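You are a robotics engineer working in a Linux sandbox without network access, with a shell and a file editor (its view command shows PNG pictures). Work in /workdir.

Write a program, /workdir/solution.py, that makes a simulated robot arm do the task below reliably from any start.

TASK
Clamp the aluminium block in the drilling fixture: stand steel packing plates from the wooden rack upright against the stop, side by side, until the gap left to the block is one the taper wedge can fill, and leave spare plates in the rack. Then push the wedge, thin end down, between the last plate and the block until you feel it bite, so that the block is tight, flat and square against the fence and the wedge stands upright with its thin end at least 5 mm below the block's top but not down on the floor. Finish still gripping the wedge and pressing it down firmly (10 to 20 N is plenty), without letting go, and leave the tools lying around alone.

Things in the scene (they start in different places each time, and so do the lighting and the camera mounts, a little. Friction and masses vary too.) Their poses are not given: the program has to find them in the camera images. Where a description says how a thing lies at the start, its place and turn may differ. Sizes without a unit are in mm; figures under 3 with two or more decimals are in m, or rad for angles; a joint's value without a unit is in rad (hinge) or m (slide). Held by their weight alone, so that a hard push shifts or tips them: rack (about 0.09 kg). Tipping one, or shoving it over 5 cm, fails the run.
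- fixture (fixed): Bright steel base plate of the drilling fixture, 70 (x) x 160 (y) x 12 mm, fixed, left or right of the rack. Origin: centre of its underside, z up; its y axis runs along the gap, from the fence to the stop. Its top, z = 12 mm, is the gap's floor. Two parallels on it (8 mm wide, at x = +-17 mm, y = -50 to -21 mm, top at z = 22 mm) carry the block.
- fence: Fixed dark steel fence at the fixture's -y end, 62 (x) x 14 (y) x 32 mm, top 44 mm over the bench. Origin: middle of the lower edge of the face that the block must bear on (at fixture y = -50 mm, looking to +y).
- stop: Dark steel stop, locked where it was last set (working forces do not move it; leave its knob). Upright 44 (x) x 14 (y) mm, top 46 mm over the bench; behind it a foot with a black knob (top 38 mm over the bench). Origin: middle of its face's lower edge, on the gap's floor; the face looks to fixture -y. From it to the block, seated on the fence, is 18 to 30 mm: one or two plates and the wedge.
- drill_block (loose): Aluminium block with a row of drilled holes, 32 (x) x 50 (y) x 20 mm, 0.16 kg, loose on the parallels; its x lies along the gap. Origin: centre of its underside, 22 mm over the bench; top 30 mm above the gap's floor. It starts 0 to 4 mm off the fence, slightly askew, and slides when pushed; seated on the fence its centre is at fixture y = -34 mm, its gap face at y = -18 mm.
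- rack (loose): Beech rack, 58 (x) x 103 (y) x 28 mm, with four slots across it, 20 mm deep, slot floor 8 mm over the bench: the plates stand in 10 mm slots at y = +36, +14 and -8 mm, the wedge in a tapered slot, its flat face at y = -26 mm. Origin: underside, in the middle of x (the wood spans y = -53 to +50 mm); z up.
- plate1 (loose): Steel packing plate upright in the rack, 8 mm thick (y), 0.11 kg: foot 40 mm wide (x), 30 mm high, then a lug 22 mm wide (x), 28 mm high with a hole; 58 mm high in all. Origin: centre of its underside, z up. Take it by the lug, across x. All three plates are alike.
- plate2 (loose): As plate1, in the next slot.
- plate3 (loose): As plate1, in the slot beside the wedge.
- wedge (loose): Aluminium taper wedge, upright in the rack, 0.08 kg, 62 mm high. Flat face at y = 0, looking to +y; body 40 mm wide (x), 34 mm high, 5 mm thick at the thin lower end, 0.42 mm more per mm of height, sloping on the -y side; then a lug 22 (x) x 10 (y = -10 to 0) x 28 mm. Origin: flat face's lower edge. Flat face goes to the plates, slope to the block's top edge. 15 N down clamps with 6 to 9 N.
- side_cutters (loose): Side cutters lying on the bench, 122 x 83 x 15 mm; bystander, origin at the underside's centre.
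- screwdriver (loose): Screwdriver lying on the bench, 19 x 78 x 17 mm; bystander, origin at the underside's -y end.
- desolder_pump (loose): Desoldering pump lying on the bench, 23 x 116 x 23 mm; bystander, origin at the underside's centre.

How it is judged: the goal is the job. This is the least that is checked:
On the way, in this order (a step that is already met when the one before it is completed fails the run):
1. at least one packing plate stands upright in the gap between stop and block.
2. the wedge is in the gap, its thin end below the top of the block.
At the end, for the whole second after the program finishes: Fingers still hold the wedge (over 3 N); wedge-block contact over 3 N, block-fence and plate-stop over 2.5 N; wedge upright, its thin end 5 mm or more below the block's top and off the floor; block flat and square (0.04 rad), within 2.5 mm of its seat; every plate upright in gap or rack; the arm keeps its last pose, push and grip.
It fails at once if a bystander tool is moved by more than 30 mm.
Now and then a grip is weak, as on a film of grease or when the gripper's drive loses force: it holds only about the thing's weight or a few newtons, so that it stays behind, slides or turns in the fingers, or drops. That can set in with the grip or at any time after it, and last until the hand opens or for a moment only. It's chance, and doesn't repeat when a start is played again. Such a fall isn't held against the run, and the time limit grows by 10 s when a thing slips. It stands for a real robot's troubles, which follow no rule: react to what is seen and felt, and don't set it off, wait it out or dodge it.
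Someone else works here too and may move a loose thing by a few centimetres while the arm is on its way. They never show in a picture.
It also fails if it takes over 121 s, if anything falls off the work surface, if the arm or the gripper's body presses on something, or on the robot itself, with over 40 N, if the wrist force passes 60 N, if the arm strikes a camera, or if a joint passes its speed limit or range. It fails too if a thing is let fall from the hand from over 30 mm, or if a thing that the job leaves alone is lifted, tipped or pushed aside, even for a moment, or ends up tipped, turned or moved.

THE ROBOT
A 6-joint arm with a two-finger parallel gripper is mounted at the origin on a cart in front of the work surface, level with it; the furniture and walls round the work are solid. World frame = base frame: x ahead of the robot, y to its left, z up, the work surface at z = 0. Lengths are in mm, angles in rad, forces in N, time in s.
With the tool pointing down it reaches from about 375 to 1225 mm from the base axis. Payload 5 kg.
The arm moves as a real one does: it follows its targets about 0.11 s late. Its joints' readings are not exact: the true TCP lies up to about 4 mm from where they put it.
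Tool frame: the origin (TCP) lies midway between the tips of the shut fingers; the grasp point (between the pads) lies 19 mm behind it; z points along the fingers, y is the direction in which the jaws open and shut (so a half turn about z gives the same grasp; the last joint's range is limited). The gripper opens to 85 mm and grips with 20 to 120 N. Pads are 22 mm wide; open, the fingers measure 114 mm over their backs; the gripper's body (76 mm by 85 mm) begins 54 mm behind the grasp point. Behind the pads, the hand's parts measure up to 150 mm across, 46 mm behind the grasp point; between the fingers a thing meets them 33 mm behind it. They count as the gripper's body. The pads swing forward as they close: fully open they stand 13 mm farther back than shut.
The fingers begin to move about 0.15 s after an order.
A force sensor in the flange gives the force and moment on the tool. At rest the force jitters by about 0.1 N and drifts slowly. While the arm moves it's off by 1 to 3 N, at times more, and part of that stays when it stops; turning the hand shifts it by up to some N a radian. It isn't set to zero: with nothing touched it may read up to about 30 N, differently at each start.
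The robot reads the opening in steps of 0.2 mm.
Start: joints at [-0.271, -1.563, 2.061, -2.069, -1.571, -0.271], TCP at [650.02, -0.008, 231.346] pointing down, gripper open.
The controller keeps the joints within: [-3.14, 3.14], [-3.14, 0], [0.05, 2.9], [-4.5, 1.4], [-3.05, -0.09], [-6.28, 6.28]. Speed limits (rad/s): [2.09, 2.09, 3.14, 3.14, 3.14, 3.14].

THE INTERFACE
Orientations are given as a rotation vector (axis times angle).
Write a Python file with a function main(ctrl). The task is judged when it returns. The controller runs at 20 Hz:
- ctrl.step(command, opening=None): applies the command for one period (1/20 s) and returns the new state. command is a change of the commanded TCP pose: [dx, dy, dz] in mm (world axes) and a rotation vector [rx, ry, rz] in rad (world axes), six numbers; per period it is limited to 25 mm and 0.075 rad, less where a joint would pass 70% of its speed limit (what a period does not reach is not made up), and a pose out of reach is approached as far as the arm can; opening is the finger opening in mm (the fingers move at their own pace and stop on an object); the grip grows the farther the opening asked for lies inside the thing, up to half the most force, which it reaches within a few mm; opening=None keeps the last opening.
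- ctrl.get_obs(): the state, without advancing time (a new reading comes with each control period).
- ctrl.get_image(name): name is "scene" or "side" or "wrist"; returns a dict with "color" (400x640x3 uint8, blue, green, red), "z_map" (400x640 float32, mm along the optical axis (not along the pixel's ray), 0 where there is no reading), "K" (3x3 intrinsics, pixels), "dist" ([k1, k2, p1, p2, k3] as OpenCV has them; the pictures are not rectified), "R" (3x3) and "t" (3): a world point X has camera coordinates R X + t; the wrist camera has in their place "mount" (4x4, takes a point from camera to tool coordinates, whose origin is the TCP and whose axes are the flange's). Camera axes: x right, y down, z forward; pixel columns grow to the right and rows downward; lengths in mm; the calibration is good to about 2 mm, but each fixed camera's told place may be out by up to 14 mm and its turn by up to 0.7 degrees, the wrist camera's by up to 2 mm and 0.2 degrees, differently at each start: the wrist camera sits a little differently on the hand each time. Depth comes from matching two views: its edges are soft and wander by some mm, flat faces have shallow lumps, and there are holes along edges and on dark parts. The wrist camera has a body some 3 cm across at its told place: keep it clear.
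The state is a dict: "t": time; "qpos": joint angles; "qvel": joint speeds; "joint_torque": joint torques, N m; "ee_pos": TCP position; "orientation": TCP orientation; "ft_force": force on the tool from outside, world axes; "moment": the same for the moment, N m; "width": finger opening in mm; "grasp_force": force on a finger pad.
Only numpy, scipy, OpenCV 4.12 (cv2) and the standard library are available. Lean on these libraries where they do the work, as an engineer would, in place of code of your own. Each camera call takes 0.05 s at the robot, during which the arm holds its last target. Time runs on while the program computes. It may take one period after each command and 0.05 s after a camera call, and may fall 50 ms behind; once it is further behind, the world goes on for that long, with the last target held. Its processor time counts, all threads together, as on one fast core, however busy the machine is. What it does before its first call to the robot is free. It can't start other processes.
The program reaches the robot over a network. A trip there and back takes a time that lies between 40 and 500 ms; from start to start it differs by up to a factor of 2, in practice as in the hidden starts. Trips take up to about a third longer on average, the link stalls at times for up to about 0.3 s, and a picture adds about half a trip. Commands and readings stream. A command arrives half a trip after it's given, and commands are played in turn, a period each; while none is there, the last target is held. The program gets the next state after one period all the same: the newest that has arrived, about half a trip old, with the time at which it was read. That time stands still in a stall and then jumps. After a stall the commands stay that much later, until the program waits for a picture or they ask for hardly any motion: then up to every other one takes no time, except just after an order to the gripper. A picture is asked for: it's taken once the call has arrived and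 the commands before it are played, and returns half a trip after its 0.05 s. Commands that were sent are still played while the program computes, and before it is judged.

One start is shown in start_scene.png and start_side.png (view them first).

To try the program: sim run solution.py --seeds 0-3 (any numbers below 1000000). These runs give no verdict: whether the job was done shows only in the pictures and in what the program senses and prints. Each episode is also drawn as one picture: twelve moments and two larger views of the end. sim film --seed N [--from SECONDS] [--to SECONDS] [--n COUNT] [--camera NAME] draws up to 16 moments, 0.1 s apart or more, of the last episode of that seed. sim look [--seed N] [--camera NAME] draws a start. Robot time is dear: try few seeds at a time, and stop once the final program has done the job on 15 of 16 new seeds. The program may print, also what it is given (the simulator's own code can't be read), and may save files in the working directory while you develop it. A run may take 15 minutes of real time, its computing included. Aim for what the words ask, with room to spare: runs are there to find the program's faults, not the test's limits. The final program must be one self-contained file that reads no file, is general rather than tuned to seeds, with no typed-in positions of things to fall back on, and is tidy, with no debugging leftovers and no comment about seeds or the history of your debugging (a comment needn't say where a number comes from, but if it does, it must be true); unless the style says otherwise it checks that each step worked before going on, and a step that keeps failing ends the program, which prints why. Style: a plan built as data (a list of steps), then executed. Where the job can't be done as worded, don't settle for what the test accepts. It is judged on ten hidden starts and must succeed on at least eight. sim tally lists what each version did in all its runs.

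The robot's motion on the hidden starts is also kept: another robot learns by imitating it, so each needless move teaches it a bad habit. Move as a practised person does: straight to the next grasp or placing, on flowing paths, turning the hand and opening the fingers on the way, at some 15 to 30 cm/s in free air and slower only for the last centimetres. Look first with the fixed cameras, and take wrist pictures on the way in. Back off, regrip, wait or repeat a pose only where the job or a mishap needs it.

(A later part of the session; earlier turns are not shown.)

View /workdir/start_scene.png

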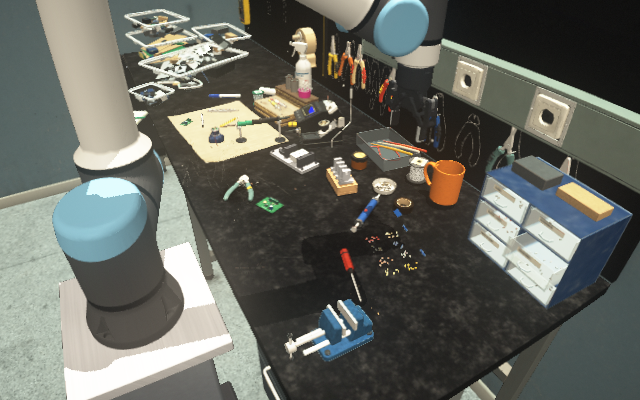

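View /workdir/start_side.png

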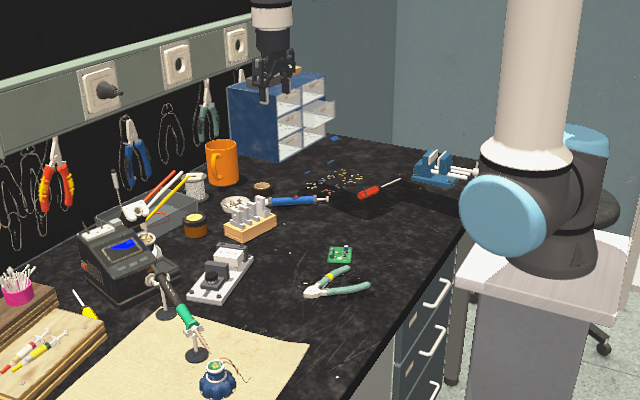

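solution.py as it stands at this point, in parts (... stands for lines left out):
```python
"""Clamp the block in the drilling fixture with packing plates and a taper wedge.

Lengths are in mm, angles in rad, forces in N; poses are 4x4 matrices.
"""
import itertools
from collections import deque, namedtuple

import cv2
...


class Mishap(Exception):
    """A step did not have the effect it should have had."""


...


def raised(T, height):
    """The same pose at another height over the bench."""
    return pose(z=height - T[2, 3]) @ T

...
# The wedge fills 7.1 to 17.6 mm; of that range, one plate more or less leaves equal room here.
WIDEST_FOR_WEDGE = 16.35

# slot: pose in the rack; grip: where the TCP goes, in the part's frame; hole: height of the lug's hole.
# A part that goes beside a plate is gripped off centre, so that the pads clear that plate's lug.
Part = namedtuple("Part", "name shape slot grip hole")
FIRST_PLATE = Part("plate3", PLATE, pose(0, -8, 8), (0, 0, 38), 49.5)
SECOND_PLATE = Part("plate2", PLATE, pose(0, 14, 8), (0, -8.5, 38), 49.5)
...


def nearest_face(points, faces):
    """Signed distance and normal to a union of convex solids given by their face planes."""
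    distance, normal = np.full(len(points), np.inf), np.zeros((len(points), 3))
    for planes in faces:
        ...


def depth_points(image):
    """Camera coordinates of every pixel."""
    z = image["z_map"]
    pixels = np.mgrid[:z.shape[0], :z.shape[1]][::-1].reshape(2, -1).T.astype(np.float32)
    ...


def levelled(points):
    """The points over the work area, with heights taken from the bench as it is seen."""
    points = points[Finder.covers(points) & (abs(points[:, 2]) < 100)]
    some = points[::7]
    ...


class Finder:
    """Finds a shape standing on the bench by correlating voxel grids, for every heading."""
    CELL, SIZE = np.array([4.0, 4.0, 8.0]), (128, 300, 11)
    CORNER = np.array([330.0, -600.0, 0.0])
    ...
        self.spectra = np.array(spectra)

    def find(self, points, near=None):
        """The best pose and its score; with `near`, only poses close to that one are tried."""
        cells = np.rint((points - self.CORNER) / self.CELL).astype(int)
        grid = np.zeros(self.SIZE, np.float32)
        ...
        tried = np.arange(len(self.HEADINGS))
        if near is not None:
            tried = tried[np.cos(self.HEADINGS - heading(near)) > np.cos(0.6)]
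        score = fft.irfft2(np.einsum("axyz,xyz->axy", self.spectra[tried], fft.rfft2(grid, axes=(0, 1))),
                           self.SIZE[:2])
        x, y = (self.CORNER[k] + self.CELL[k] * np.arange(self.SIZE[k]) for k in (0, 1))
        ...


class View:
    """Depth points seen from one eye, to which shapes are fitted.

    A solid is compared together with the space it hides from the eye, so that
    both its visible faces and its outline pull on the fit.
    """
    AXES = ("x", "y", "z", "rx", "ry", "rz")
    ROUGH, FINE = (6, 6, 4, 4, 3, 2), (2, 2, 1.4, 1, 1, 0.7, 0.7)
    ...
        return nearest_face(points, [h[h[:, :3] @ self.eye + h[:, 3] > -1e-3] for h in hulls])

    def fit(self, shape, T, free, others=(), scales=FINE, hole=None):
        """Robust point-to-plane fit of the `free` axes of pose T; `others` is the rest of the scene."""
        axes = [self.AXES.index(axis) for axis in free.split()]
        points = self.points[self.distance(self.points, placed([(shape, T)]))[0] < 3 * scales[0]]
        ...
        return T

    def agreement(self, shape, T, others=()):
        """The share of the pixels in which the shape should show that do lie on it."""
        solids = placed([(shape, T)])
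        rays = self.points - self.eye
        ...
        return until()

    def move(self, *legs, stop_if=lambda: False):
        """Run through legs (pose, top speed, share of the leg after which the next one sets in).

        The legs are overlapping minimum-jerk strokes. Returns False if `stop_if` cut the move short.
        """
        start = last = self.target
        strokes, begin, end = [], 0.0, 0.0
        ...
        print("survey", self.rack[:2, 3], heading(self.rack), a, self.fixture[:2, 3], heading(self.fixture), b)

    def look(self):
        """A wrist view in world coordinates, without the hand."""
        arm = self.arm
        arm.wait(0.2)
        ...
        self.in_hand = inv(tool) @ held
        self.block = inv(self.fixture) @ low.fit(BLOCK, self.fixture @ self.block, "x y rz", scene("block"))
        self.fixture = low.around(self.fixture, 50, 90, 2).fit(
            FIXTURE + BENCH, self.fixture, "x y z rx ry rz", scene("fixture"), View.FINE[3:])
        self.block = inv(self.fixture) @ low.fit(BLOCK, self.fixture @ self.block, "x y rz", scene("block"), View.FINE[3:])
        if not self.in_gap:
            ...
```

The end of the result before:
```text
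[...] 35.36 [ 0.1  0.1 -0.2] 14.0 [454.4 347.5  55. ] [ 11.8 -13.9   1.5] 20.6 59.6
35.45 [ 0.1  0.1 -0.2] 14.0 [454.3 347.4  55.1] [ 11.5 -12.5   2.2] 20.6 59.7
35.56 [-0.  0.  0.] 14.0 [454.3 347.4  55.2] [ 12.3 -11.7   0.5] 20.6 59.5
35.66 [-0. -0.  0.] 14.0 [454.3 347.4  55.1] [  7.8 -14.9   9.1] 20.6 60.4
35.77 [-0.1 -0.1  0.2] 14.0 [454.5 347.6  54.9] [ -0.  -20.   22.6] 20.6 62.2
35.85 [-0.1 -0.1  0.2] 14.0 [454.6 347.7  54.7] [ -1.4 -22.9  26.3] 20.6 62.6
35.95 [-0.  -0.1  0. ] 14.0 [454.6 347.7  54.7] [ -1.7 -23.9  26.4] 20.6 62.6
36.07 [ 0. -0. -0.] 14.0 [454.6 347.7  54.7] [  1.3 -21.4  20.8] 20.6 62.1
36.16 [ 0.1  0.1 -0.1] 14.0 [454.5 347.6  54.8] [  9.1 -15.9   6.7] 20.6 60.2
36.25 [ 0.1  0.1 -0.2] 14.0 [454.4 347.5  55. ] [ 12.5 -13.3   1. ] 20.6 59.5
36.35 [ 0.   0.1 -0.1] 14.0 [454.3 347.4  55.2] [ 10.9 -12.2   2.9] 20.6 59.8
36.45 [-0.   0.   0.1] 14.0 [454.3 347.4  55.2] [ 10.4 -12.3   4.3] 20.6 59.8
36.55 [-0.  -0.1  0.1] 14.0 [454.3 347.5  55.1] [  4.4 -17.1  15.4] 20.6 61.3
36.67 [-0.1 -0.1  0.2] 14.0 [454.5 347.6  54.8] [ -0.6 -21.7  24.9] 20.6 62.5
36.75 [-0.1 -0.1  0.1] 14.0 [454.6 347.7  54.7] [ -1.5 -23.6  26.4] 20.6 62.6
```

```bash
cd /workdir; cat > solution.py <<'E'
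"""Clamp the block in the drilling fixture with packing plates and a taper wedge.

A fixed camera finds rack and fixture roughly; wrist depth pictures, taken on the way
in, are fitted with solid models; the last millimetres are felt with the force sensor.
Lengths are in mm, angles in rad, forces in N; poses are 4x4 matrices.
"""
import itertools
from collections import Counter, deque, namedtuple

import cv2
import numpy as np
from numpy.linalg import inv, norm
from scipy import fft, ndimage
from scipy.spatial import ConvexHull, cKDTree
from scipy.spatial.transform import Rotation


class Mishap(Exception):
    """A step did not have the effect it should have had."""


# ---------------------------------------------------------------- geometry

def pose(x=0.0, y=0.0, z=0.0, rx=0.0, ry=0.0, rz=0.0):
    T = np.eye(4)
    T[:3, :3] = Rotation.from_rotvec([rx, ry, rz]).as_matrix()
    T[:3, 3] = x, y, z
    return T


def apply(T, points):
    return np.asarray(points) @ T[:3, :3].T + T[:3, 3]


def turn(T):
    return Rotation.from_matrix(T[:3, :3]).as_rotvec()


def heading(T):
    return np.arctan2(T[1, 0], T[0, 0])


def lean(T):
    return np.arccos(np.clip(T[2, 2], -1, 1))


def level(T):
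    return pose(*T[:3, 3], rz=heading(T))


def raised(T, height):
    """The same pose at another height over the bench."""
    return pose(z=height - T[2, 3]) @ T


def box(width, y0, y1, z0, z1):
    return np.array(list(itertools.product((-width / 2, width / 2), (y0, y1), (z0, z1))), float)


def placed(bodies):
    """One shape from several (shape, pose)."""
    return [apply(T, solid) for shape, T in bodies for solid in shape]


def hull_planes(corners):
    planes = ConvexHull(corners).equations
    return planes[np.unique(planes.round(4), axis=0, return_index=True)[1]]


def nearest_face(points, faces):
    """Signed distance and normal to a union of convex solids given by their face planes."""
    distance, normal = np.full(len(points), np.inf), np.zeros((len(points), 3))
    for planes in faces:
        to_planes = points @ planes[:, :3].T + planes[:, 3]
        face = to_planes.argmax(1)
        d = to_planes[np.arange(len(points)), face]
        nearer = d < distance
        distance[nearer], normal[nearer] = d[nearer], planes[face[nearer], :3]
    return distance, normal


# -------------------------------------------------------------- the things

# A shape is a list of convex solids, each given by its corners.
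BENCH = [box(1200, -600, 600, -10, 0)]
FIXTURE = [box(70, -80, 80, 0, 12), box(62, -64, -50, 12, 44)]
BLOCK = [box(50, -16, 16, 0, 20)]
STOP = [box(44, 0, 14, 0, 34)]
KNOB = [box(32, 14, 46, 0, 26)]
RACK = [box(58, -53, 50, 0, 28)]
PLATE = [box(40, -4, 4, 0, 30), box(22, -4, 4, 30, 58)]
WEDGE = [np.array([(x, y, z) for x in (-20, 20)
                   for y, z in ((0, 0), (-5, 0), (0, 34), (-19.3, 34))], float),
         box(22, -10, 0, 34, 62)]

# In the fixture's frame.
FLOOR_Z, BLOCK_TOP_Z, STOP_TOP_Z, PLATE_TOP_Z = 12.0, 42.0, 46.0, 70.0
SEAT_Y = -18.0
TYPICAL_BLOCK, TYPICAL_STOP_Y = pose(0, -32, 22), 6.0      # the middles of their ranges

PLATE_THICKNESS, LUG_WIDTH = 8.0, 22.0
WEDGE_TIP, WEDGE_TAPER = 5.0, 0.42
WIDEST_FOR_WEDGE = 16.1      # it fills 7.1 to 17.6 mm; from here on, another plate leaves more to spare

# slot: pose in the rack; grip: where the TCP goes, in the part's frame; hole: height of the lug's hole.
# A part that goes beside a plate is gripped off centre, so that the pads clear that plate's lug.
Part = namedtuple("Part", "name shape slot grip hole")
FIRST_PLATE = Part("plate3", PLATE, pose(0, -8, 8), (0, 0, 38), 49.5)
SECOND_PLATE = Part("plate2", PLATE, pose(0, 14, 8), (0, -8.5, 38), 49.5)
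SPARE_PLATE = Part("plate1", PLATE, pose(0, 36, 8), None, 49.5)
TAPER_WEDGE = Part("wedge", WEDGE, pose(0, -26, 8), (0, -12.5, 37), 53.5)
PARTS = (FIRST_PLATE, SECOND_PLATE, SPARE_PLATE, TAPER_WEDGE)

OPEN, SHUT = 40.0, 14.0
# The hand in an upright part's frame: pointing down, jaws across x, camera on the -y side.
HAND = np.array([[0, -1, 0, 0], [-1, 0, 0, 0], [0, 0, -1, 0], [0, 0, 0, 1]], float)
# In the tool frame: the edges of a pad, and the room taken by open fingers, body, wrist and camera.
PAD_EDGES = np.array([(x, 0, z) for x in (-11, 11) for z in range(-40, 1)] + [(x, 0, 0) for x in range(-11, 12)])
HAND_ROOM = [hull_planes(solid) for solid in (
    box(22, 13, 28, -40, -3), box(22, -28, -13, -40, -3), box(30, 22, 42, -60, -14), box(30, -42, -22, -60, -14),
    box(42, -68, 68, -110, -50), box(86, -46, 46, -190, -70), box(130, -65, 65, -330, -190),
    box(70, -36, 8, -164, -119) + (72, 0, 0))]

LOOK_Z, CARRY_Z, SEARCH_Z = 95.0, 130.0, 160.0      # TCP heights
TRAVEL_SPEED = 320.0
PRESS_FORCE, SIDE_FORCE = 17.5, 1.5                 # on the wedge: down, and towards the plates
PERIOD = 0.05
ATTEMPTS = 6


# -------------------------------------------------------------- perception

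def depth_points(image):
    """Camera coordinates of every pixel."""
    z = image["z_map"]
    pixels = np.mgrid[:z.shape[0], :z.shape[1]][::-1].reshape(2, -1).T.astype(np.float32)
    rays = cv2.undistortPoints(pixels[:, None], np.asarray(image["K"]), np.asarray(image["dist"]))
    return np.dstack([rays.reshape(*z.shape, 2) * z[..., None], z])


def over_bench(points):
    """The points over the work area, with heights taken from the bench as it is seen."""
    points = points[Finder.covers(points) & (abs(points[:, 2]) < 100)]
    some = points[::7]
    A, plane = np.c_[some[:, :2], np.ones(len(some))], np.array([0, 0, np.median(some[:, 2])])
    for tolerance in (12, 6, 4):
        on = abs(some[:, 2] - A @ plane) < tolerance
        plane = np.linalg.lstsq(A[on], some[on, 2], rcond=None)[0]
    points[:, 2] -= points[:, :2] @ plane[:2] + plane[2]
    return points


class Finder:
    """Finds a shape standing on the bench by correlating voxel grids, for every heading."""
    CELL, SIZE = np.array([4.0, 4.0, 8.0]), (128, 300, 11)
    CORNER = np.array([330.0, -600.0, 0.0])
    HEADINGS = np.radians(np.arange(-180, 180, 7.5))
    REACH = 26

    @classmethod
    def covers(cls, points):
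        cell = (points[:, :2] - cls.CORNER[:2]) / cls.CELL[:2]
        return ((cell >= 0) & (cell < cls.SIZE[:2])).all(1)

    def __init__(self, shape):
        span = np.arange(-self.REACH, self.REACH + 1)
        cells = np.stack(np.meshgrid(span, span, np.arange(self.SIZE[2]), indexing="ij"), -1).reshape(-1, 3)
        faces = [hull_planes(solid) for solid in shape]
        spectra = []
        for angle in self.HEADINGS:
            points = apply(pose(rz=-angle), cells * self.CELL)
            surface = abs(nearest_face(points, faces)[0])
            outline = nearest_face(points * [1, 1, 0] + [0, 0, 6], faces[:1])[0]
            vote = np.where(cells[:, 2] > 0, np.clip(1.5 - surface / 3.5, -1, 1),
                            0.3 * (outline > 3) - 1.0 * (outline < -3))
            grid = np.zeros(self.SIZE, np.float32)
            grid[tuple(cells.T)] = vote * (outline < 12)
            spectra.append(fft.rfft2(grid, axes=(0, 1)).conj())
        self.spectra = np.array(spectra)

    def find(self, points, near=None):
        """The best pose and its score; with `near`, only poses close to that one are tried."""
        cells = np.rint((points - self.CORNER) / self.CELL).astype(int)
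        grid = np.zeros(self.SIZE, np.float32)
        grid[tuple(cells[((cells >= 0) & (cells < self.SIZE)).all(1)].T)] = 1
        tried = np.arange(len(self.HEADINGS))
        if near is not None:
            tried = tried[np.cos(self.HEADINGS - heading(near)) > np.cos(0.6)]
        score = fft.irfft2(np.einsum("axyz,xyz->axy", self.spectra[tried], fft.rfft2(grid, axes=(0, 1))),
                           self.SIZE[:2])
        x, y = (self.CORNER[k] + self.CELL[k] * np.arange(self.SIZE[k]) for k in (0, 1))
        if near is not None:
            score *= np.hypot(x[:, None] - near[0, 3], y - near[1, 3]) < 90
        a, i, j = np.unravel_index(score.argmax(), score.shape)
        return pose(x[i], y[j], rz=self.HEADINGS[tried[a]]), score[a, i, j]


class View:
    """Depth points seen from one eye, to which shapes are fitted.

    A solid is compared together with the space it hides from the eye, so that
    both its visible faces and its outline pull on the fit.
    """
    AXES = "x y z rx ry rz"
    ROUGH, FINE, POLISH = (6, 6, 4, 4, 3, 2), (2, 2, 1.4, 1, 1, 0.7, 0.7), (1, 1, 0.7, 0.7)

    def __init__(self, points, eye):
        self.points, self.eye = points, eye

    def only(self, which):
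        return View(self.points[which], self.eye)

    def around(self, T, half_x, half_y, stride=1):
        local = apply(inv(T), self.points)
        return self.only(np.flatnonzero((abs(local[:, 0]) < half_x) & (abs(local[:, 1]) < half_y))[::stride])

    def distance(self, points, shape):
        hulls = [hull_planes(np.r_[solid, self.eye + 6 * (solid - self.eye)]) for solid in shape]
        return nearest_face(points, [h[h[:, :3] @ self.eye + h[:, 3] > -1e-3] for h in hulls])

    def fit(self, shape, T, free, others=(), scales=FINE, hole=None):
        """Robust point-to-plane fit of the `free` axes of pose T; `others` is the rest of the scene."""
        axes = [self.AXES.split().index(axis) for axis in free.split()]
        points = self.points[self.distance(self.points, placed([(shape, T)]))[0] < 3 * scales[0]]
        to_others = self.distance(points, placed(others))[0]
        for scale in scales:
            d, normal = self.distance(points, placed([(shape, T)]))
            local = apply(inv(T), points)
            use = (abs(d) < 3 * scale) & (d < to_others) & (to_others > -2 * scale)
            if hole:
                use &= np.hypot(local[:, 0], local[:, 2] - hole) > 6
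            if use.sum() < 30:
                break
            normal = normal[use] @ T[:3, :3]
            weight = 1 - (d[use] / (3 * scale)) ** 2
            jacobian = np.c_[normal, np.cross(local[use], normal)][:, axes]
            change = np.zeros(6)
            change[axes] = np.linalg.lstsq(jacobian * weight[:, None], d[use] * weight, rcond=1e-4)[0]
            T = T @ pose(*change)
        return T

    def agreement(self, shape, T, others=()):
        """The share of the pixels in which the shape should show that do lie on it."""
        solids = placed([(shape, T)])
        rays = self.points - self.eye
        rays /= norm(rays, axis=1, keepdims=True)
        points = self.points[self.distance(self.eye + 450 * rays, solids)[0] < -1.5]
        d = self.distance(points, solids)[0]
        shown = (d < 1.5) | (self.distance(points, placed(others))[0] > 3)
        return (abs(d[shown]) < 1.5).sum() / max(shown.sum(), 100)

    def find_stray(self, part, others):
        """The pose of a part lying anyhow among the known things, or None."""
        stray = self.points[self.points[:, 2] > 4]
        stray = stray[self.distance(stray, placed(others))[0] > 2]
        stray = stray[cKDTree(stray).query(stray, 8)[0][:, -1] < 3.2]
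        if len(stray) < 200:
            return None
        cells = ((stray - stray.min(0)) // 3).astype(int)
        grid = np.zeros(cells.max(0) + 1, bool)
        grid[tuple(cells.T)] = True
        labels = ndimage.label(grid, np.ones((3, 3, 3)))[0][tuple(cells.T)]
        best, best_score = None, 250
        for label in np.flatnonzero(np.bincount(labels) > 200):
            lump = stray[labels == label]
            if not 25 < norm(np.ptp(lump, axis=0)) < 120:
                continue
            centre = lump.mean(0)
            normal = np.linalg.svd(lump - centre, full_matrices=False)[2][2]
            normal *= np.sign(normal @ (self.eye - centre))
            near = self.around(pose(*centre), 60, 60)
            sparse, trials = View(lump[::len(lump) // 200], self.eye), []
            sides = (-1, 1) if part.shape is WEDGE else (-1,)
            for side, spin in itertools.product(sides, np.arange(8) * np.pi / 4):
                facing = Rotation.align_vectors([normal], [[0, side, 0]])[0].as_rotvec()
                face_y = part.shape[1][:, 1].max() if side > 0 else part.shape[1][:, 1].min()
                T = pose(*centre, *facing) @ pose(ry=spin) @ pose(0, -face_y, -25)
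                T = sparse.fit(part.shape, T, self.AXES, scales=self.ROUGH)
                misfit = abs(self.distance(sparse.points, placed([(part.shape, T)]))[0])
                trials.append((np.minimum(misfit, 3).mean(), len(trials), T))
            for _, _, T in sorted(trials)[:4]:
                T = near.fit(part.shape, T, self.AXES, others, (3, 3) + self.FINE, part.hole)
                agreement = near.agreement(part.shape, T, others)
                on_part = abs(nearest_face(stray, [hull_planes(s) for s in placed([(part.shape, T)])])[0]) < 1.2
                score = on_part.sum() * agreement ** 4
                if agreement > 0.8 and score > best_score:
                    best, best_score = T, score
        return best


# ------------------------------------------------------------------ motion

class Arm:
    """The controller, with the commanded pose kept track of, smooth moves and force control."""
    ACCELERATION, TURN_RATE = 1400.0, 1.4
    YAW_RANGE = (-4.3, 3.5)      # keeps the last joint within its range
    DOWN = pose(rx=np.pi)

    def __init__(self, ctrl):
        self.ctrl = ctrl
        self.state = ctrl.get_obs()
        self.target = self.measured()
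        self.yaw = heading(self.target)
        self.opening = None
        self.trail = deque([self.target[:3, 3]], maxlen=30)      # commanded positions, newest first
        self.forces = deque([self.state["ft_force"]], maxlen=5)
        self.lag = 0.5      # seconds from a command to the reading that shows its effect

    def measured(self):
        return pose(*self.state["ee_pos"], *self.state["orientation"])

    def force(self, readings=2):
        return np.mean(list(self.forces)[-readings:], axis=0)

    def holding(self):
        return self.opening == SHUT and abs(self.state["width"] - LUG_WIDTH) < 4

    def gripping(self):
        return self.holding() and self.state["grasp_force"] > 30

    def step(self, target=None):
        target = self.target if target is None else target
        command = np.r_[target[:3, 3] - self.target[:3, 3], turn(target @ inv(self.target))]
        before, self.state = self.state, self.ctrl.step(command, self.opening)
        self.target = target
        self.trail.appendleft(target[:3, 3])
        self.forces.append(self.state["ft_force"])
        if norm(self.state["ee_pos"] - before["ee_pos"]) > 2:
            lag = PERIOD * (1 + norm(np.array(self.trail) - self.state["ee_pos"], axis=1).argmin())
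            self.lag += 0.2 * (max(lag, 0.3) - self.lag)

    def wait(self, seconds, until=lambda: False):
        for _ in range(round(seconds / PERIOD)):
            if until():
                return True
            self.step()
        return until()

    def picture(self, camera):
        image = self.ctrl.get_image(camera)
        self.state = self.ctrl.get_obs()
        self.forces.extend([self.state["ft_force"]] * 2)
        return image

    def coordinates(self, T, yaw):
        """Position, yaw, pitch and roll of a tool pose, with the yaw that is best reached from `yaw`."""
        angles = Rotation.from_matrix((T @ self.DOWN)[:3, :3]).as_euler("ZYX")
        swing = (angles[0] - yaw + np.pi) % (2 * np.pi) - np.pi
        if abs(swing) > 1 and not self.YAW_RANGE[0] < yaw + swing < self.YAW_RANGE[1]:
            swing -= 2 * np.pi * np.sign(yaw + swing)
        return np.r_[T[:3, 3], yaw + swing, angles[1:]]

    def move(self, *legs, stop_if=lambda: False):
        """Run through legs (pose, top speed, share of the leg after which the next one sets in).

        The legs are overlapping minimum-jerk strokes. Returns False if `stop_if` cut the move short.
        """
        start = last = self.coordinates(self.target, self.yaw)
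        strokes, begin, end = [], 0.0, 0.0
        for goal, speed, handover in legs:
            change = self.coordinates(goal, last[3]) - last
            duration = max(1.875 * norm(change[:3]) / speed, 1.875 * norm(change[3:]) / self.TURN_RATE,
                           np.sqrt(5.8 * norm(change[:3]) / self.ACCELERATION), 0.15)
            strokes.append((begin, duration, change))
            last, end, begin = last + change, max(end, begin + duration), begin + handover * duration
        begins, durations, changes = map(np.array, zip(*strokes))
        clock, pace = 0.0, 1.0
        while clock < end and pace > 0:
            if pace < 1 or stop_if():
                pace -= 0.25
            clock += PERIOD * pace
            u = np.clip((clock - begins) / durations, 0, 1)
            now = start + (u ** 3 * (10 - 15 * u + 6 * u * u)) @ changes
            self.yaw = now[3]
            self.step(pose(*now[:3], *Rotation.from_euler("ZYX", now[3:]).as_rotvec()) @ self.DOWN)
        return pace == 1

    def creep_down(self, reach, until, overrun=1.1):
        """Sink so slowly that the arm is only `overrun` mm farther on when `until` is felt."""
        stride = overrun * PERIOD / self.lag
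        for _ in range(round(reach / stride)):
            if until():
                return True
            self.step(pose(z=-stride) @ self.target)
        return self.wait(self.lag, until)

    def press(self, axes, zero, push, tolerance, stop_if):
        """Give way or advance until the tool steadily exerts the force `push`, along the columns of `axes`."""
        steady = 0.0
        for _ in range(round(10 / PERIOD)):
            if stop_if():
                return False
            error = push - (zero - self.force()) @ axes
            steady = steady + PERIOD if (abs(error) < tolerance).all() else 0.0
            if steady > self.lag:
                return True
            stiffness = np.array([60, 25, 22 if error[2] < 0 else 50])      # N/mm, with a margin for the lag
            error -= np.clip(error, -0.3 * tolerance, 0.3 * tolerance)
            self.step(pose(*axes @ (error / stiffness * PERIOD / self.lag)) @ self.target)
        return False


def grips(part, T, slants):
    """Tool poses that take the part at pose T by its lug, slanted from its axis about the jaws' axis."""
    low, high = part.shape[1].min(0), part.shape[1].max(0)
    for slant, side in itertools.product(slants, (-1, 1)):
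        if slant == 0:
            if side < 0:
                yield T, T @ pose(*part.grip) @ HAND
            elif part.shape is PLATE:
                yield T @ pose(rz=np.pi), T @ pose(rz=np.pi) @ pose(*part.grip) @ HAND
            continue
        # The pads' leading corner stops just short of the lug's far face.
        far_face = high[1] if side < 0 else -low[1]
        corner = pose(0, far_face - 1.0, (low[2] + high[2]) / 2 + 8 * slant)
        flip = pose(rz=np.pi * (side > 0))
        tool = T @ flip @ corner @ pose(rx=slant) @ pose(y=-11) @ HAND
        yield (T @ flip if part.shape is PLATE else T), tool


def free_grip(part, T, slants, obstacles):
    """The first of the grips that the arm can reach without touching anything: (part pose, tool pose)."""
    for frame, tool in grips(part, T, slants):
        wrist = apply(tool, [0, 0, -280])
        if tool[2, 2] > -np.cos(0.92) or norm(wrist[:2]) < 390:
            continue
        points = apply(inv(tool), obstacles)
        way_in = np.concatenate([points + (0, 0, back) for back in (0, 15, 40)])
        if (nearest_face(way_in, HAND_ROOM)[0] < 0).sum() < 4:
            return frame, tool
    return None


# ----------------------------------------------------------------- the job

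class Job:
    """What is known of the scene, and the steps that the plan is made of."""

    def __init__(self, ctrl):
        self.rack_finder = Finder(RACK + placed((part.shape, part.slot) for part in PARTS))
        self.fixture_finder = Finder(FIXTURE + placed([(BLOCK, TYPICAL_BLOCK),
                                                       (STOP, pose(0, TYPICAL_STOP_Y, FLOOR_Z))]))
        self.arm = Arm(ctrl)
        self.camera_shift = None
        self.rack = self.fixture = None      # world poses
        self.fixture_measured = False
        self.block, self.stop_y = TYPICAL_BLOCK, TYPICAL_STOP_Y
        self.in_rack = {part.name: (part.shape, part.slot) for part in PARTS}
        self.in_gap = {}           # plates standing in place: poses in the fixture's frame
        self.in_hand = None        # pose of the held part in the tool frame
        self.seen_width = None     # the fingers' opening when that pose was seen
        self.lost_at = None        # where a part left the hand
        self.wedge_in_gap = False
        self.zero = None           # force reading with nothing touched

    # What is known

    def scene(self, *without):
        """The known things as (shape, world pose)."""
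        stop = pose(0, self.stop_y, FLOOR_Z)
        on_fixture = {"fixture": (FIXTURE + BENCH, pose()), "block": (BLOCK, self.block), "stop": (STOP, stop),
                      **{name: (PLATE, T) for name, T in self.in_gap.items()}}
        on_rack = {"rack": (RACK, pose()), **self.in_rack}
        return [(shape, base @ T) for base, things in ((self.fixture, on_fixture), (self.rack, on_rack))
                for name, (shape, T) in things.items() if name not in without]

    def packing_y(self):
        """The face in the gap that the next part goes against."""
        if not self.in_gap:
            return self.stop_y
        return apply(list(self.in_gap.values())[-1], [0, -PLATE_THICKNESS / 2, 25])[1]

    def room(self, thickness):
        """What a part of this thickness leaves free of the gap, with the block as it lies."""
        return self.packing_y() - apply(self.block, [[-20, 16, 0], [20, 16, 0]])[:, 1].max() - thickness

    def plates_needed(self):
        return 1 if self.stop_y - SEAT_Y - PLATE_THICKNESS <= WIDEST_FOR_WEDGE else 2

    def entry_y(self, part):
        """Where the part's origin goes down into the gap, clear of both sides."""
        if part is TAPER_WEDGE:
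            return self.packing_y() - min(self.room(WEDGE_TIP) / 2, 2.0)
        return self.packing_y() - PLATE_THICKNESS / 2 - min(self.room(PLATE_THICKNESS) / 2, 3.0)

    def tool_for(self, y, z):
        """The tool pose that holds the part upright at this place in the gap."""
        return self.fixture @ pose(0, y, z) @ inv(self.in_hand)

    def held_at(self):
        """The held part's commanded position in the fixture's frame."""
        return (inv(self.fixture) @ self.arm.target @ self.in_hand)[:3, 3]

    def lowest_z(self, y):
        """How low the held part can go at this place before the pads would land on something."""
        _, pad_y, pad_z = apply(pose(y=y) @ inv(self.in_hand), PAD_EDGES).T
        tops = np.where(pad_y > self.packing_y() - 0.3, PLATE_TOP_Z if self.in_gap else STOP_TOP_Z, BLOCK_TOP_Z)
        return (tops + 2 - pad_z).max()

    def slanted(self):
        return self.in_hand[2, 2] > -np.cos(0.3)

    def slipped(self):
        """The opening changes when the grip weakens, recovers, or meets the lug at another place."""
        return abs(self.arm.state["width"] - self.seen_width) > 0.3

    def needless(self, step):
        if step.part is SECOND_PLATE and self.plates_needed() < 2:
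            return True
        if step.part is not None and step.part.name in self.in_gap:
            return True
        if step.action is Job.take:
            return self.arm.holding()
        return step.action is Job.carry and self.wedge_in_gap

    # Looking

    def look(self):
        """A wrist view in world coordinates, without the hand."""
        arm = self.arm
        for _ in range(ATTEMPTS):
            arm.wait(0.2)
            self.seen_width = arm.state["width"]
            image = arm.picture("wrist")
            if norm(arm.state["qvel"]) < 0.03 and not (arm.holding() and self.slipped()):
                break
        tool = arm.measured()
        if norm(tool[:3, 3] - arm.target[:3, 3]) > 2 or norm(turn(tool @ inv(arm.target))) > 0.01:
            arm.target = tool      # the controller cut a command short
        mount, valid = np.asarray(image["mount"]), image["z_map"] > 0
        points, eye = apply(mount, depth_points(image)), mount[:3, 3]
        half = arm.state["width"] / 2
        if self.camera_shift is None:      # the pads show how far the camera sits off its told place
            on_pads = valid & (abs(points[..., 2] + 20) < 12) & (abs(points[..., 1]) < half + 6.5)
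            pads = [box(22, half, half + 7, -60, 0), box(22, -half - 7, -half, -60, 0)]
            self.camera_shift = View(points[on_pads], eye).fit(pads, pose(), "x y")[:3, 3]
        points, eye = points - self.camera_shift, eye - self.camera_shift
        x, y, z = np.moveaxis(points, -1, 0)
        fingers = (abs(y) > half - 0.5) & (abs(x) < 22) & (abs(y) < 80) & (z < 2)
        hand = valid & (fingers | (z < -35) & (abs(x) < 50))
        valid &= cv2.dilate(hand.astype(np.uint8), np.ones((5, 5), np.uint8)) == 0
        return View(apply(tool, points[valid]), apply(tool, eye))

    def see_rack(self, view):
        guess, _ = self.rack_finder.find(view.points[::3], near=self.rack)
        view = view.around(guess, 55, 80, 5)
        rack = view.fit(RACK + BENCH + placed(self.in_rack.values()), guess, "x y z rz",
                        scales=View.ROUGH + (1.4, 1))
        if view.agreement(RACK, rack, [(shape, rack @ T) for shape, T in self.in_rack.values()]) < 0.6:
            self.survey()
            raise Mishap("the rack is not where it was")
        self.rack = rack

    def see_in_slot(self, view, part):
        """The part's pose, if it is in its slot."""
        view = view.around(self.rack, 45, 80)
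        others = [(BENCH, self.rack)] + self.scene("fixture", part.name)
        slot = self.rack @ part.slot
        found = view.fit(part.shape, slot, "x y z rx", others, (3, 3) + View.FINE, part.hole)
        if lean(inv(slot) @ found) < 0.03:      # less than the depth map can tell
            found = view.fit(part.shape, slot, "x y z", others, hole=part.hole)
        seated = norm((inv(slot) @ found)[:3, 3]) < 4
        return found if seated and view.agreement(part.shape, found, others) > 0.8 else None

    def see_in_hand(self, view, part, others=()):
        tool = self.arm.measured()
        expected = tool @ self.in_hand
        guesses = [expected] + [pose(z=-slide) @ expected @ pose(z=48) @ pose(rx=swing) @ pose(z=-48)
                                for slide in (0, 10) for swing in (0, -0.35, 0.35, -0.7, 0.7)]
        view = view.around(expected, 40, 90)
        for guess in guesses:
            held = view.fit(part.shape, guess, "y z rx", others, (4, 4, 3) + View.FINE, part.hole)
            if view.agreement(part.shape, held, others) > 0.85:
                break
        else:
            raise Mishap(f"{part.name} cannot be made out in the fingers")
        change = inv(expected) @ held
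        if lean(change) < 0.04:      # less than the depth map can tell
            held = view.fit(part.shape, expected @ pose(*change[:3, 3]), "y z", others, hole=part.hole)
        self.in_hand = inv(tool) @ held
        return held

    def see_fixture(self, view, held=(), contents=True):
        """Measure the fixture and, with `contents`, its block, its stop and the last plate put in."""
        def others(name):
            return list(held) + self.scene(name, "rack", *self.in_rack)

        view = view.only(view.points[:, 2] < PLATE_TOP_Z + 6)
        fixture = self.fixture
        if not self.fixture_measured:
            fixture, _ = self.fixture_finder.find(view.points[::3], near=fixture)
        if not (self.fixture_measured and contents):
            fixture = view.around(fixture, 55, 95, 5).fit(FIXTURE + BENCH + placed([(BLOCK, self.block)]), fixture,
                                                          "x y z rz", held, View.ROUGH)
        self.fixture = fixture
        view = view.around(fixture, 50, 90)
        sparse = view.only(slice(None, None, 2))
        self.fixture = sparse.fit(FIXTURE + BENCH, fixture, View.AXES if contents else "x y z rz",
                                  others("fixture"), View.FINE[2:])
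        if sparse.agreement(FIXTURE, self.fixture, others("fixture")) < 0.55:
            raise Mishap("the fixture cannot be made out")
        self.fixture_measured = True
        if not contents:
            return
        to_fixture = inv(self.fixture)
        self.block = to_fixture @ view.fit(BLOCK, self.fixture @ self.block, "x y rz", others("block"))
        if self.in_gap:
            name, expected = list(self.in_gap.items())[-1]
            plate = view.fit(PLATE, self.fixture @ expected, "x y rx", others(name), hole=FIRST_PLATE.hole)
            if view.agreement(PLATE, plate, others(name)) < 0.6 or lean(to_fixture @ plate) > 0.1:
                raise Mishap(f"{name} does not stand upright in the gap")
            self.in_gap[name] = to_fixture @ plate
            return
        x, y, z = apply(to_fixture, view.points).T
        on_top = (abs(z - STOP_TOP_Z) < 1.2) & (abs(abs(x) - 17) < 4) & (abs(y - 13) < 16)
        if on_top.sum() < 30:
            raise Mishap("the stop cannot be made out")
        guess = self.fixture @ pose(0, np.median(y[on_top]) - 7, FLOOR_Z)
        self.stop_y = (to_fixture @ view.fit(STOP, guess, "y", others("stop"), (1.4, 1) + View.POLISH))[1, 3]

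    # Hand moves

    def travel(self, goal, stop_if=lambda: False):
        """Rise clear, where the hand is low, and swing over to the goal."""
        arm = self.arm
        height = max(goal[2, 3], arm.target[2, 3])
        rise = [(raised(arm.target, height), 240, 0.6)] if height > arm.target[2, 3] + 5 else []
        return arm.move(*rise, (goal, TRAVEL_SPEED, 1), stop_if=stop_if)

    def grasp(self, part, found, tool, feel_bench=False):
        """Come in along the fingers and close them on the part seen at pose `found`."""
        arm = self.arm
        zero = arm.force()
        back = min((arm.target[2, 3] - tool[2, 3]) / -tool[2, 2], 70)
        above = tool @ pose(z=-back)
        turning = norm(turn(tool @ inv(arm.target))) > 0.3
        legs = [(raised(above, arm.target[2, 3]), 200, 0.8)] if turning else []
        legs += [(above, 150, 0.5), (pose(z=4 * feel_bench) @ tool, 130, 1)]
        if not arm.move(*legs, stop_if=lambda: norm(arm.force() - zero) > 12):
            arm.move((above, 100, 1))
            raise Mishap(f"the hand met something on its way to {part.name}")
        self.zero = arm.force(5)
        if feel_bench:
            arm.wait(arm.lag)
            zero = arm.force(5)
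            arm.creep_down(8, lambda: arm.force()[2] - zero[2] > 2.5)
            arm.move((pose(z=3.2) @ arm.target, 30, 1))
        arm.opening = SHUT
        self.in_hand = inv(arm.target) @ found
        if not arm.wait(arm.lag + 0.9, arm.gripping):
            self.let_go()
            raise Mishap(f"no firm grip on {part.name}")

    def let_go(self):
        self.lost_at = self.arm.measured()[:3, 3]
        self.arm.opening = OPEN
        self.arm.wait(0.25)

    def lower(self, part, *legs):
        """Take the held part down into the gap; draw it out again if it slips or strikes something."""
        arm = self.arm
        zero = arm.force()
        entry = self.tool_for(self.entry_y(part), self.held_at()[2])
        if not arm.move((entry, 150, 0.4), *legs, stop_if=lambda: self.slipped() or norm(arm.force() - zero) > 12):
            self.lost_at = arm.target[:3, 3]
            self.wedge_in_gap = False
            arm.move((entry, 150, 1))
            raise Mishap(f"{part.name} slipped or met something on its way into the gap")
        self.zero = arm.force(5)

    def leave_in_gap(self, part, y, z):
        """Put down a part that cannot be seated as it is held, so that it can be gripped anew."""
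        z = max(z, self.lowest_z(y))
        if z > BLOCK_TOP_Z - 3:
            raise Mishap(f"{part.name} is held too awkwardly to enter the gap")
        self.lower(part, (self.tool_for(self.entry_y(part), max(z, BLOCK_TOP_Z - 3)), 100, 0.8),
                   (self.tool_for(y, z), 50, 1))
        self.let_go()
        raise Mishap(f"{part.name} was put down in the gap for a better grip")

    # After a fall

    def search(self, part):
        """Look for a part where it left the hand, then over fixture and rack: (its pose, the view)."""
        gap, rack = apply(self.fixture, [0, 0, 0]), self.rack[:3, 3]
        spots = [self.lost_at, gap, rack, (gap + rack) / 2]
        if not self.fixture_measured:
            spots.insert(0, gap)
        for spot in spots:
            self.travel(pose(*spot[:2], SEARCH_Z, rz=heading(self.fixture)) @ HAND)
            view = self.look()
            if norm((spot - gap)[:2]) < 60:
                self.see_fixture(view)
            if norm((spot - rack)[:2]) < 60:
                self.see_rack(view)
            knob = (KNOB, self.fixture @ pose(0, self.stop_y, FLOOR_Z))
            found = view.around(pose(*spot[:2]), 160, 160).find_stray(part, self.scene() + [knob])
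            if found is not None:
                self.lost_at = found[:3, 3]
                return found, view
        raise Mishap(f"{part.name} is nowhere to be seen")

    def retrieve(self, part):
        """Pick up a part that is not in its slot, slanting the hand as far as it takes to stand it up later."""
        found, view = self.search(part)
        for frame in (found, found @ pose(rz=np.pi)):
            T = inv(self.fixture) @ frame
            in_gap = abs(T[0, 3]) < 8 and SEAT_Y < T[1, 3] < self.stop_y + 2 and T[2, 3] < BLOCK_TOP_Z
            if in_gap and abs(heading(T)) < 0.2 and lean(T) < 0.4:
                if part is TAPER_WEDGE and frame is found:
                    self.grasp(part, found, found @ pose(*part.grip) @ HAND)
                    self.wedge_in_gap = True
                    return
                if part.shape is PLATE and lean(T) < 0.04 and self.packing_y() - T[1, 3] < PLATE_THICKNESS / 2 + 1.2:
                    self.in_gap[part.name] = T
                    return
        things = view.points[view.points[:, 2] > 6][::2]
        things = things[view.distance(things, placed([(part.shape, found)]))[0] > 2]
        things = things[cKDTree(things).query(things, 5)[0][:, -1] < 4]
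        grip = free_grip(part, found, (0, 0.3, 0.5, 0.7, 0.8), things)
        if grip:
            self.grasp(part, *grip, feel_bench=apply(grip[1], PAD_EDGES)[:, 2].min() < 4)
            return
        self.lay_clear(part, found, view, things)
        raise Mishap(f"{part.name} was laid where the hand has room")

    def lay_clear(self, part, found, view, things):
        """Move a fallen part to a patch of bench from which it can be stood up."""
        grip = free_grip(part, found, (1.57, 1.3, 1.85, 1.0, 2.1), things)
        if grip is None:
            raise Mishap(f"{part.name} lies where the fingers cannot get at it")
        found, tool = grip
        flat = pose(rx=-np.pi / 2) if found[2, 1] < 0 else pose(rz=np.pi) @ pose(rx=np.pi / 2)
        flat = pose(y=-30, z=1 - apply(flat, np.concatenate(part.shape))[:, 2].min()) @ flat
        bench, crowd = cKDTree(view.points[view.points[:, 2] < 4][::4, :2]), cKDTree(things[:, :2])
        spots = found[:2, 3] + np.mgrid[-200:201:20, -200:201:20].reshape(2, -1).T
        spots = spots[(bench.query(spots)[0] < 4) & (crowd.query(spots, 5)[0][:, -1] > 48)]
        for spot, angle in itertools.product(sorted(spots, key=lambda s: norm(s - found[:2, 3])),
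                                             (0, -np.pi / 2, np.pi)):
            resting = pose(*spot, self.fixture[2, 3], rz=heading(self.fixture) + angle) @ flat
            if free_grip(part, resting, (0.7,), things):
                break
        else:
            raise Mishap("there is no free patch of bench nearby")
        self.grasp(part, found, tool, feel_bench=apply(tool, PAD_EDGES)[:, 2].min() < 4)
        goal = resting @ inv(self.in_hand)
        goal = pose(z=max(0, 3 + self.fixture[2, 3] - apply(goal, PAD_EDGES)[:, 2].min())) @ goal
        self.travel(raised(goal, CARRY_Z))
        self.arm.move((pose(z=12) @ goal, 150, 0.8), (pose(z=2) @ goal, 30, 1))
        self.arm.wait(self.arm.lag)
        self.let_go()

    # The steps

    def survey(self, _=None):
        """Find rack and fixture roughly with a fixed camera."""
        for camera in ("side", "scene"):
            image = self.arm.picture(camera)
            points = over_bench((depth_points(image)[image["z_map"] > 0] - image["t"]) @ np.asarray(image["R"]))
            (rack, rack_score), (fixture, fixture_score) = (
                finder.find(points) for finder in (self.rack_finder, self.fixture_finder))
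            if rack_score > 260 and (self.fixture_measured or fixture_score > 200):
                self.rack = rack
                if not self.fixture_measured:
                    self.fixture = fixture
                return
        raise Mishap("rack and fixture are not to be seen")

    def take(self, part):
        """Grip the part by its lug."""
        self.arm.opening = OPEN
        self.wedge_in_gap = False
        if part.name in self.in_rack:
            for _ in range(2):      # a second look if the rack has been moved
                hover = raised(level(self.rack) @ part.slot @ pose(*part.grip) @ HAND, LOOK_Z)
                self.travel(hover)
                view, before = self.look(), self.rack
                self.see_rack(view)
                if norm((self.rack - before)[:2, 3]) < 28:
                    break
            found = self.see_in_slot(view, part)
            if found is not None:
                self.grasp(part, found, found @ pose(*part.grip) @ HAND)
                return
            del self.in_rack[part.name]
            self.lost_at = apply(self.rack, part.slot[:3, 3])
        self.retrieve(part)

    def carry(self, part):
        """Bring the part over the gap and see how it and the fixture stand."""
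        arm = self.arm
        start = arm.target[:2, 3]
        hover = level(self.fixture) @ pose(y=self.entry_y(part)) @ inv(self.in_hand)
        kept = self.travel(raised(hover, CARRY_Z), stop_if=lambda: not arm.holding())
        view = self.look() if kept else None
        if norm(arm.state["ee_pos"][:2] - start) > 40 or arm.holding():
            self.in_rack.pop(part.name, None)
        if not arm.holding():
            self.lost_at = arm.measured()[:3, 3]
            raise Mishap(f"{part.name} slipped out of the fingers")
        held = self.see_in_hand(view.only(view.points[:, 2] > PLATE_TOP_Z + 3), part)
        self.see_fixture(view, [(part.shape, held)], contents=not (self.slanted() and self.fixture_measured))

    def stand(self, part):
        """Stand the plate on the gap's floor, against the stop or the plate before it."""
        arm = self.arm
        room = self.room(PLATE_THICKNESS)
        if room < 1:
            raise Mishap(f"there is no room for {part.name}")
        entry, home = self.entry_y(part), self.packing_y() - PLATE_THICKNESS / 2
        if self.lowest_z(home) > FLOOR_Z + 0.5:
            self.leave_in_gap(part, entry, FLOOR_Z + 1)
        legs = [(self.tool_for(entry, FLOOR_Z + 8), 170, 0.75)]
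        if room < (WEDGE_TIP if len(self.in_gap) + 1 == self.plates_needed() else PLATE_THICKNESS) + 2.5:
            # The block is in the next part's way: push it to the fence with this plate.
            legs += [(self.tool_for(SEAT_Y + PLATE_THICKNESS / 2 + 0.3, FLOOR_Z + 4), 25, 1)]
        self.lower(part, *legs, (self.tool_for(home + 0.4, FLOOR_Z + 1.5), 30, 0.8),
                   (self.tool_for(home + 0.4, FLOOR_Z - 0.6), 15, 1))

        def down():
            return arm.force()[2] - self.zero[2] > 3 or not arm.gripping()

        felt = arm.wait(arm.lag, down) or arm.creep_down(3, down, overrun=0.7)
        sure = felt and arm.gripping() and not self.slipped()
        self.let_go()
        if not sure:
            raise Mishap(f"{part.name} was not felt to stand")
        self.in_gap[part.name] = pose(0, home, FLOOR_Z)

    def drive(self, part):
        """Push the wedge down along the last plate until it bites, and keep pressing."""
        arm = self.arm
        home = self.packing_y()
        bite = BLOCK_TOP_Z - (home - SEAT_Y - WEDGE_TIP) / WEDGE_TAPER
        if self.wedge_in_gap:
            arm.move((self.tool_for(home, max(self.held_at()[2], bite) + 1), 30, 1))
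        elif self.room(WEDGE_TIP) < 0.6:
            raise Mishap("there is no room for the wedge")
        elif self.slanted() or not arm.gripping() or self.lowest_z(home) > bite - 1:
            self.leave_in_gap(part, home - 0.6, bite + 3)
        else:
            self.lower(part, (self.tool_for(self.entry_y(part), BLOCK_TOP_Z), 150, 0.7),
                       (self.tool_for(home + 0.1, bite + 1.5), 45, 1))
        self.wedge_in_gap = True
        deepest = max(bite - 8, FLOOR_Z - 1)

        def failed():
            return not arm.gripping() or self.held_at()[2] < deepest

        arm.creep_down(12, lambda: arm.force()[2] - self.zero[2] > 3 or failed())
        arm.wait(arm.lag, failed)
        if not arm.press(self.fixture[:3, :3], self.zero, np.array([0, SIDE_FORCE, -PRESS_FORCE]),
                         np.array([4, 1.3, 1.8]), failed):
            self.let_go()
            raise Mishap("the wedge did not bite, or the grip on it gave way")

    def inspect(self, part):
        """See that the block is seated and the wedge upright at a fit depth, still pressed down."""
        arm = self.arm
        view = self.look()
        pressing = arm.force()[2] - self.zero[2]
        if not arm.gripping() or pressing < 12:
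            self.let_go()
            raise Mishap("the grip on the wedge gave way")
        wedge = inv(self.fixture) @ self.see_in_hand(view, part, self.scene())
        block = inv(self.fixture) @ view.around(self.fixture, 50, 90).fit(
            BLOCK, self.fixture @ self.block, "x y rz", self.scene("block") + [(WEDGE, self.fixture @ wedge)])
        depth, off_seat = BLOCK_TOP_Z - wedge[2, 3], block[1, 3] + 16 - SEAT_Y
        report = (f"wedge {depth:.1f} mm deep, leaning {lean(wedge):.3f} rad, pressed with {pressing:.1f} N; "
                  f"block {off_seat:.1f} mm off its seat, turned {heading(block):.3f} rad")
        if not (5 < depth < BLOCK_TOP_Z - FLOOR_Z - 0.5 and lean(wedge) < 0.08
                and abs(off_seat) < 2 and abs(heading(block)) < 0.04):
            self.wedge_in_gap = False
            raise Mishap(report)
        if not arm.wait(PERIOD, lambda: False) and not arm.gripping():
            self.let_go()
            raise Mishap("the grip on the wedge gave way")
        print(f"Clamped with {len(self.in_gap)} plate(s): {report}")


# ---------------------------------------------------------------- the plan

Step = namedtuple("Step", "action part")


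def make_plan():
    """The second plate's steps are passed over if the gap turns out to need only one."""
    plan = [Step(Job.survey, None)]
    for plate in (FIRST_PLATE, SECOND_PLATE):
        plan += [Step(action, plate) for action in (Job.take, Job.carry, Job.stand)]
    return plan + [Step(action, TAPER_WEDGE) for action in (Job.take, Job.carry, Job.drive, Job.inspect)]


def execute(plan, job):
    """After a mishap, go back to the first step for that part; what is still done is passed over."""
    index, mishaps = 0, Counter()
    while index < len(plan):
        step = plan[index]
        try:
            if not job.needless(step):
                step.action(job, step.part)
            index += 1
        except Mishap as mishap:
            print(f"{job.arm.state['t']:.1f} s, {step.action.__name__}: {mishap}")
            index = next(i for i, other in enumerate(plan) if other.part is step.part)
            mishaps[index] += 1
            if mishaps[index] >= ATTEMPTS:
                print(f"Giving up, as this keeps failing: {mishap}")
                return


def main(ctrl):
    execute(make_plan(), Job(ctrl))
E
cat > mkdev.sh <<'E'
#!/bin/bash
# dev.py = solution + recorder; optional $1 = python statements appended
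cat solution.py - > dev.py <<'X'

import pickle,time,traceback
np.set_printoptions(precision=2,suppress=True,linewidth=200)
HOOK=[]
class _Rec:
    def __init__(s,c): s.c=c;s.log=[];s.pics=[]
    def step(s,cmd,op=None):
        sent=op
        for h in HOOK: sent=h(s,op)
        o=s.c.step(cmd,sent);s.log.append((np.array(cmd),op,o));return o
    def get_obs(s): return s.c.get_obs()
    def get_image(s,n):
        im=s.c.get_image(n);s.pics.append((n,im,s.c.get_obs(),len(s.log)));return im
_fs=View.find_stray
def _fs2(v,p,o):
    T=_fs(v,p,o);L=None if T is None else inv(J.fixture)@T
    print('   stray',None if T is None else (L[:3,3],'x',L[:3,0],'z',L[:3,2]));return T
View.find_stray=_fs2
def main(ctrl):
    global J
    r=_Rec(ctrl)
    try:
        J=job=Job(r);execute(make_plan(),job)
        a=job.arm;t=a.state['t'];n=len(r.log)
        f0=(job.zero-a.force())@job.fixture[:3,:3];a.wait(1.3)
        print('END t %.1f lag %.2f G %.2f'%(t,a.lag,job.stop_y+18),'plates',[(T[:2,3]-[0,job.stop_y-4-8*i]) for i,T in enumerate(job.in_gap.values())],'push',f0,(job.zero-a.force())@job.fixture[:3,:3],'grip',round(a.state['grasp_force']),'pred depth %.1f'%((job.packing_y()+13)/.42))
    except Exception: print(traceback.format_exc())
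    w=[(round(o['t'],2),round(o['width'],1),round(o['grasp_force']),round(o['ee_pos'][2])) for i,(c,op,o) in enumerate(r.log) if i>20 and all(l[1]==SHUT for l in r.log[i-17:i+1]) and o['grasp_force']<40]
    if w: print('WEAK',w[:16:2],w[-1])
    f='data/run_%d.pkl'%(time.time()*1000%1e9);print(f)
    pickle.dump(dict(log=r.log,pics=r.pics),open(f,'wb'))
X
echo "$1" >> dev.py
E
./mkdev.sh; sim run dev.py --seeds 2-5
```

```text
seed 2: ran (37.93 s, 0.93 s of it while the program computed)
  peaks (forces smoothed over 0.04 s; joint_speed as a share of its limit): {'wrist_N': 16.95, 'joint_speed': 0.59}
  printed:
    Clamped with 2 plate(s): wedge 14.1 mm deep, leaning 0.002 rad, pressed with 15.6 N; block 1.7 mm off its seat, turned -0.012 rad
    END t 34.9 lag 0.55 G 26.35 plates [array([-0.13, -0.66]), array([ 0.05, -0.36])] push [  2.77   1.8  -15.65] [  2.61   1.94 -15.61] grip 60 pred depth 11.9
    data/run_224457087.pkl
seed 3: ran (25.77 s, 0.75 s of it while the program computed)
  peaks (forces smoothed over 0.04 s; joint_speed as a share of its limit): {'wrist_N': 17.33, 'joint_speed': 0.47}
  printed:
    Clamped with 1 plate(s): wedge 17.8 mm deep, leaning 0.002 rad, pressed with 16.6 N; block 1.7 mm off its seat, turned -0.005 rad
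    END t 22.9 lag 0.45 G 20.23 plates [array([ 0.43, -0.48])] push [  3.2    1.77 -16.62] [  3.13   1.68 -16.63] grip 60 pred depth 16.0
    data/run_224442956.pkl
seed 4: ran (34.82 s, 1.23 s of it while the program computed)
  peaks (forces smoothed over 0.04 s; joint_speed as a share of its limit): {'wrist_N': 6.96, 'joint_speed': 0.58}
  printed:
    26.7 s, drive: wedge was put down in the gap for a better grip
    28.1 s, take: plate2 does not stand upright in the gap
    29.0 s, take: plate2 does not stand upright in the gap
    29.9 s, take: plate2 does not stand upright in the gap
    30.8 s, take: plate2 does not stand upright in the gap
    31.8 s, take: plate2 does not stand upright in the gap
    Giving up, as this keeps failing: plate2 does not stand upright in the gap
    END t 31.8 lag 0.60 G 24.97 plates [array([-0.05, -0.48]), array([-0.01, -0.68])] push [-0.11 -0.25 -0.3 ] [ 0.13 -0.19 -0.2 ] grip 0 pred depth 8.3
    WEAK [(23.1, 21.5, 24, 44), (23.2, 21.5, 22, 44), (23.3, 21.5, 22, 44), (23.39, 21.5, 22, 49), (23.5, 21.5, 22, 64), (23.59, 21.5, 22, 83), (23.68, 21.5, 22, 102), (23.77, 21.5, 22, 118)] (26.42, 21.5, 22, 91)
    data/run_224455381.pkl
seed 5: ran (37.23 s, 1.0 s of it while the program computed)
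  peaks (forces smoothed over 0.04 s; joint_speed as a share of its limit): {'wrist_N': 24.7, 'joint_speed': 0.5}
  printed:
    22.5 s, carry: wedge slipped out of the fingers
    Clamped with 2 plate(s): wedge 22.9 mm deep, leaning 0.002 rad, pressed with 16.1 N; block 1.0 mm off its seat, turned -0.014 rad
    END t 34.3 lag 0.45 G 30.32 plates [array([ 0.35, -0.14]), array([ 0.32, -0.3 ])] push [  2.81   1.98 -16.24] [  2.97   2.04 -16.2 ] grip 60 pred depth 21.4
    WEAK [(21.82, 21.8, 11, 43), (21.95, 21.8, 7, 43), (22.05, 21.8, 6, 47), (22.16, 21.8, 4, 60), (22.23, 18.2, 0, 75), (22.35, 14.0, 0, 101), (22.46, 14.0, 0, 120)] (22.5, 14.0, 0, 125)
    data/run_224467690.pkl
seed 2 drawn, picture: /workdir/pics/film_22_2.png
seed 3 drawn, picture: /workdir/pics/film_22_3.png
seed 4 drawn, picture: /workdir/pics/film_22_4.png
seed 5 drawn, picture: /workdir/pics/film_22_5.png
4 run
```

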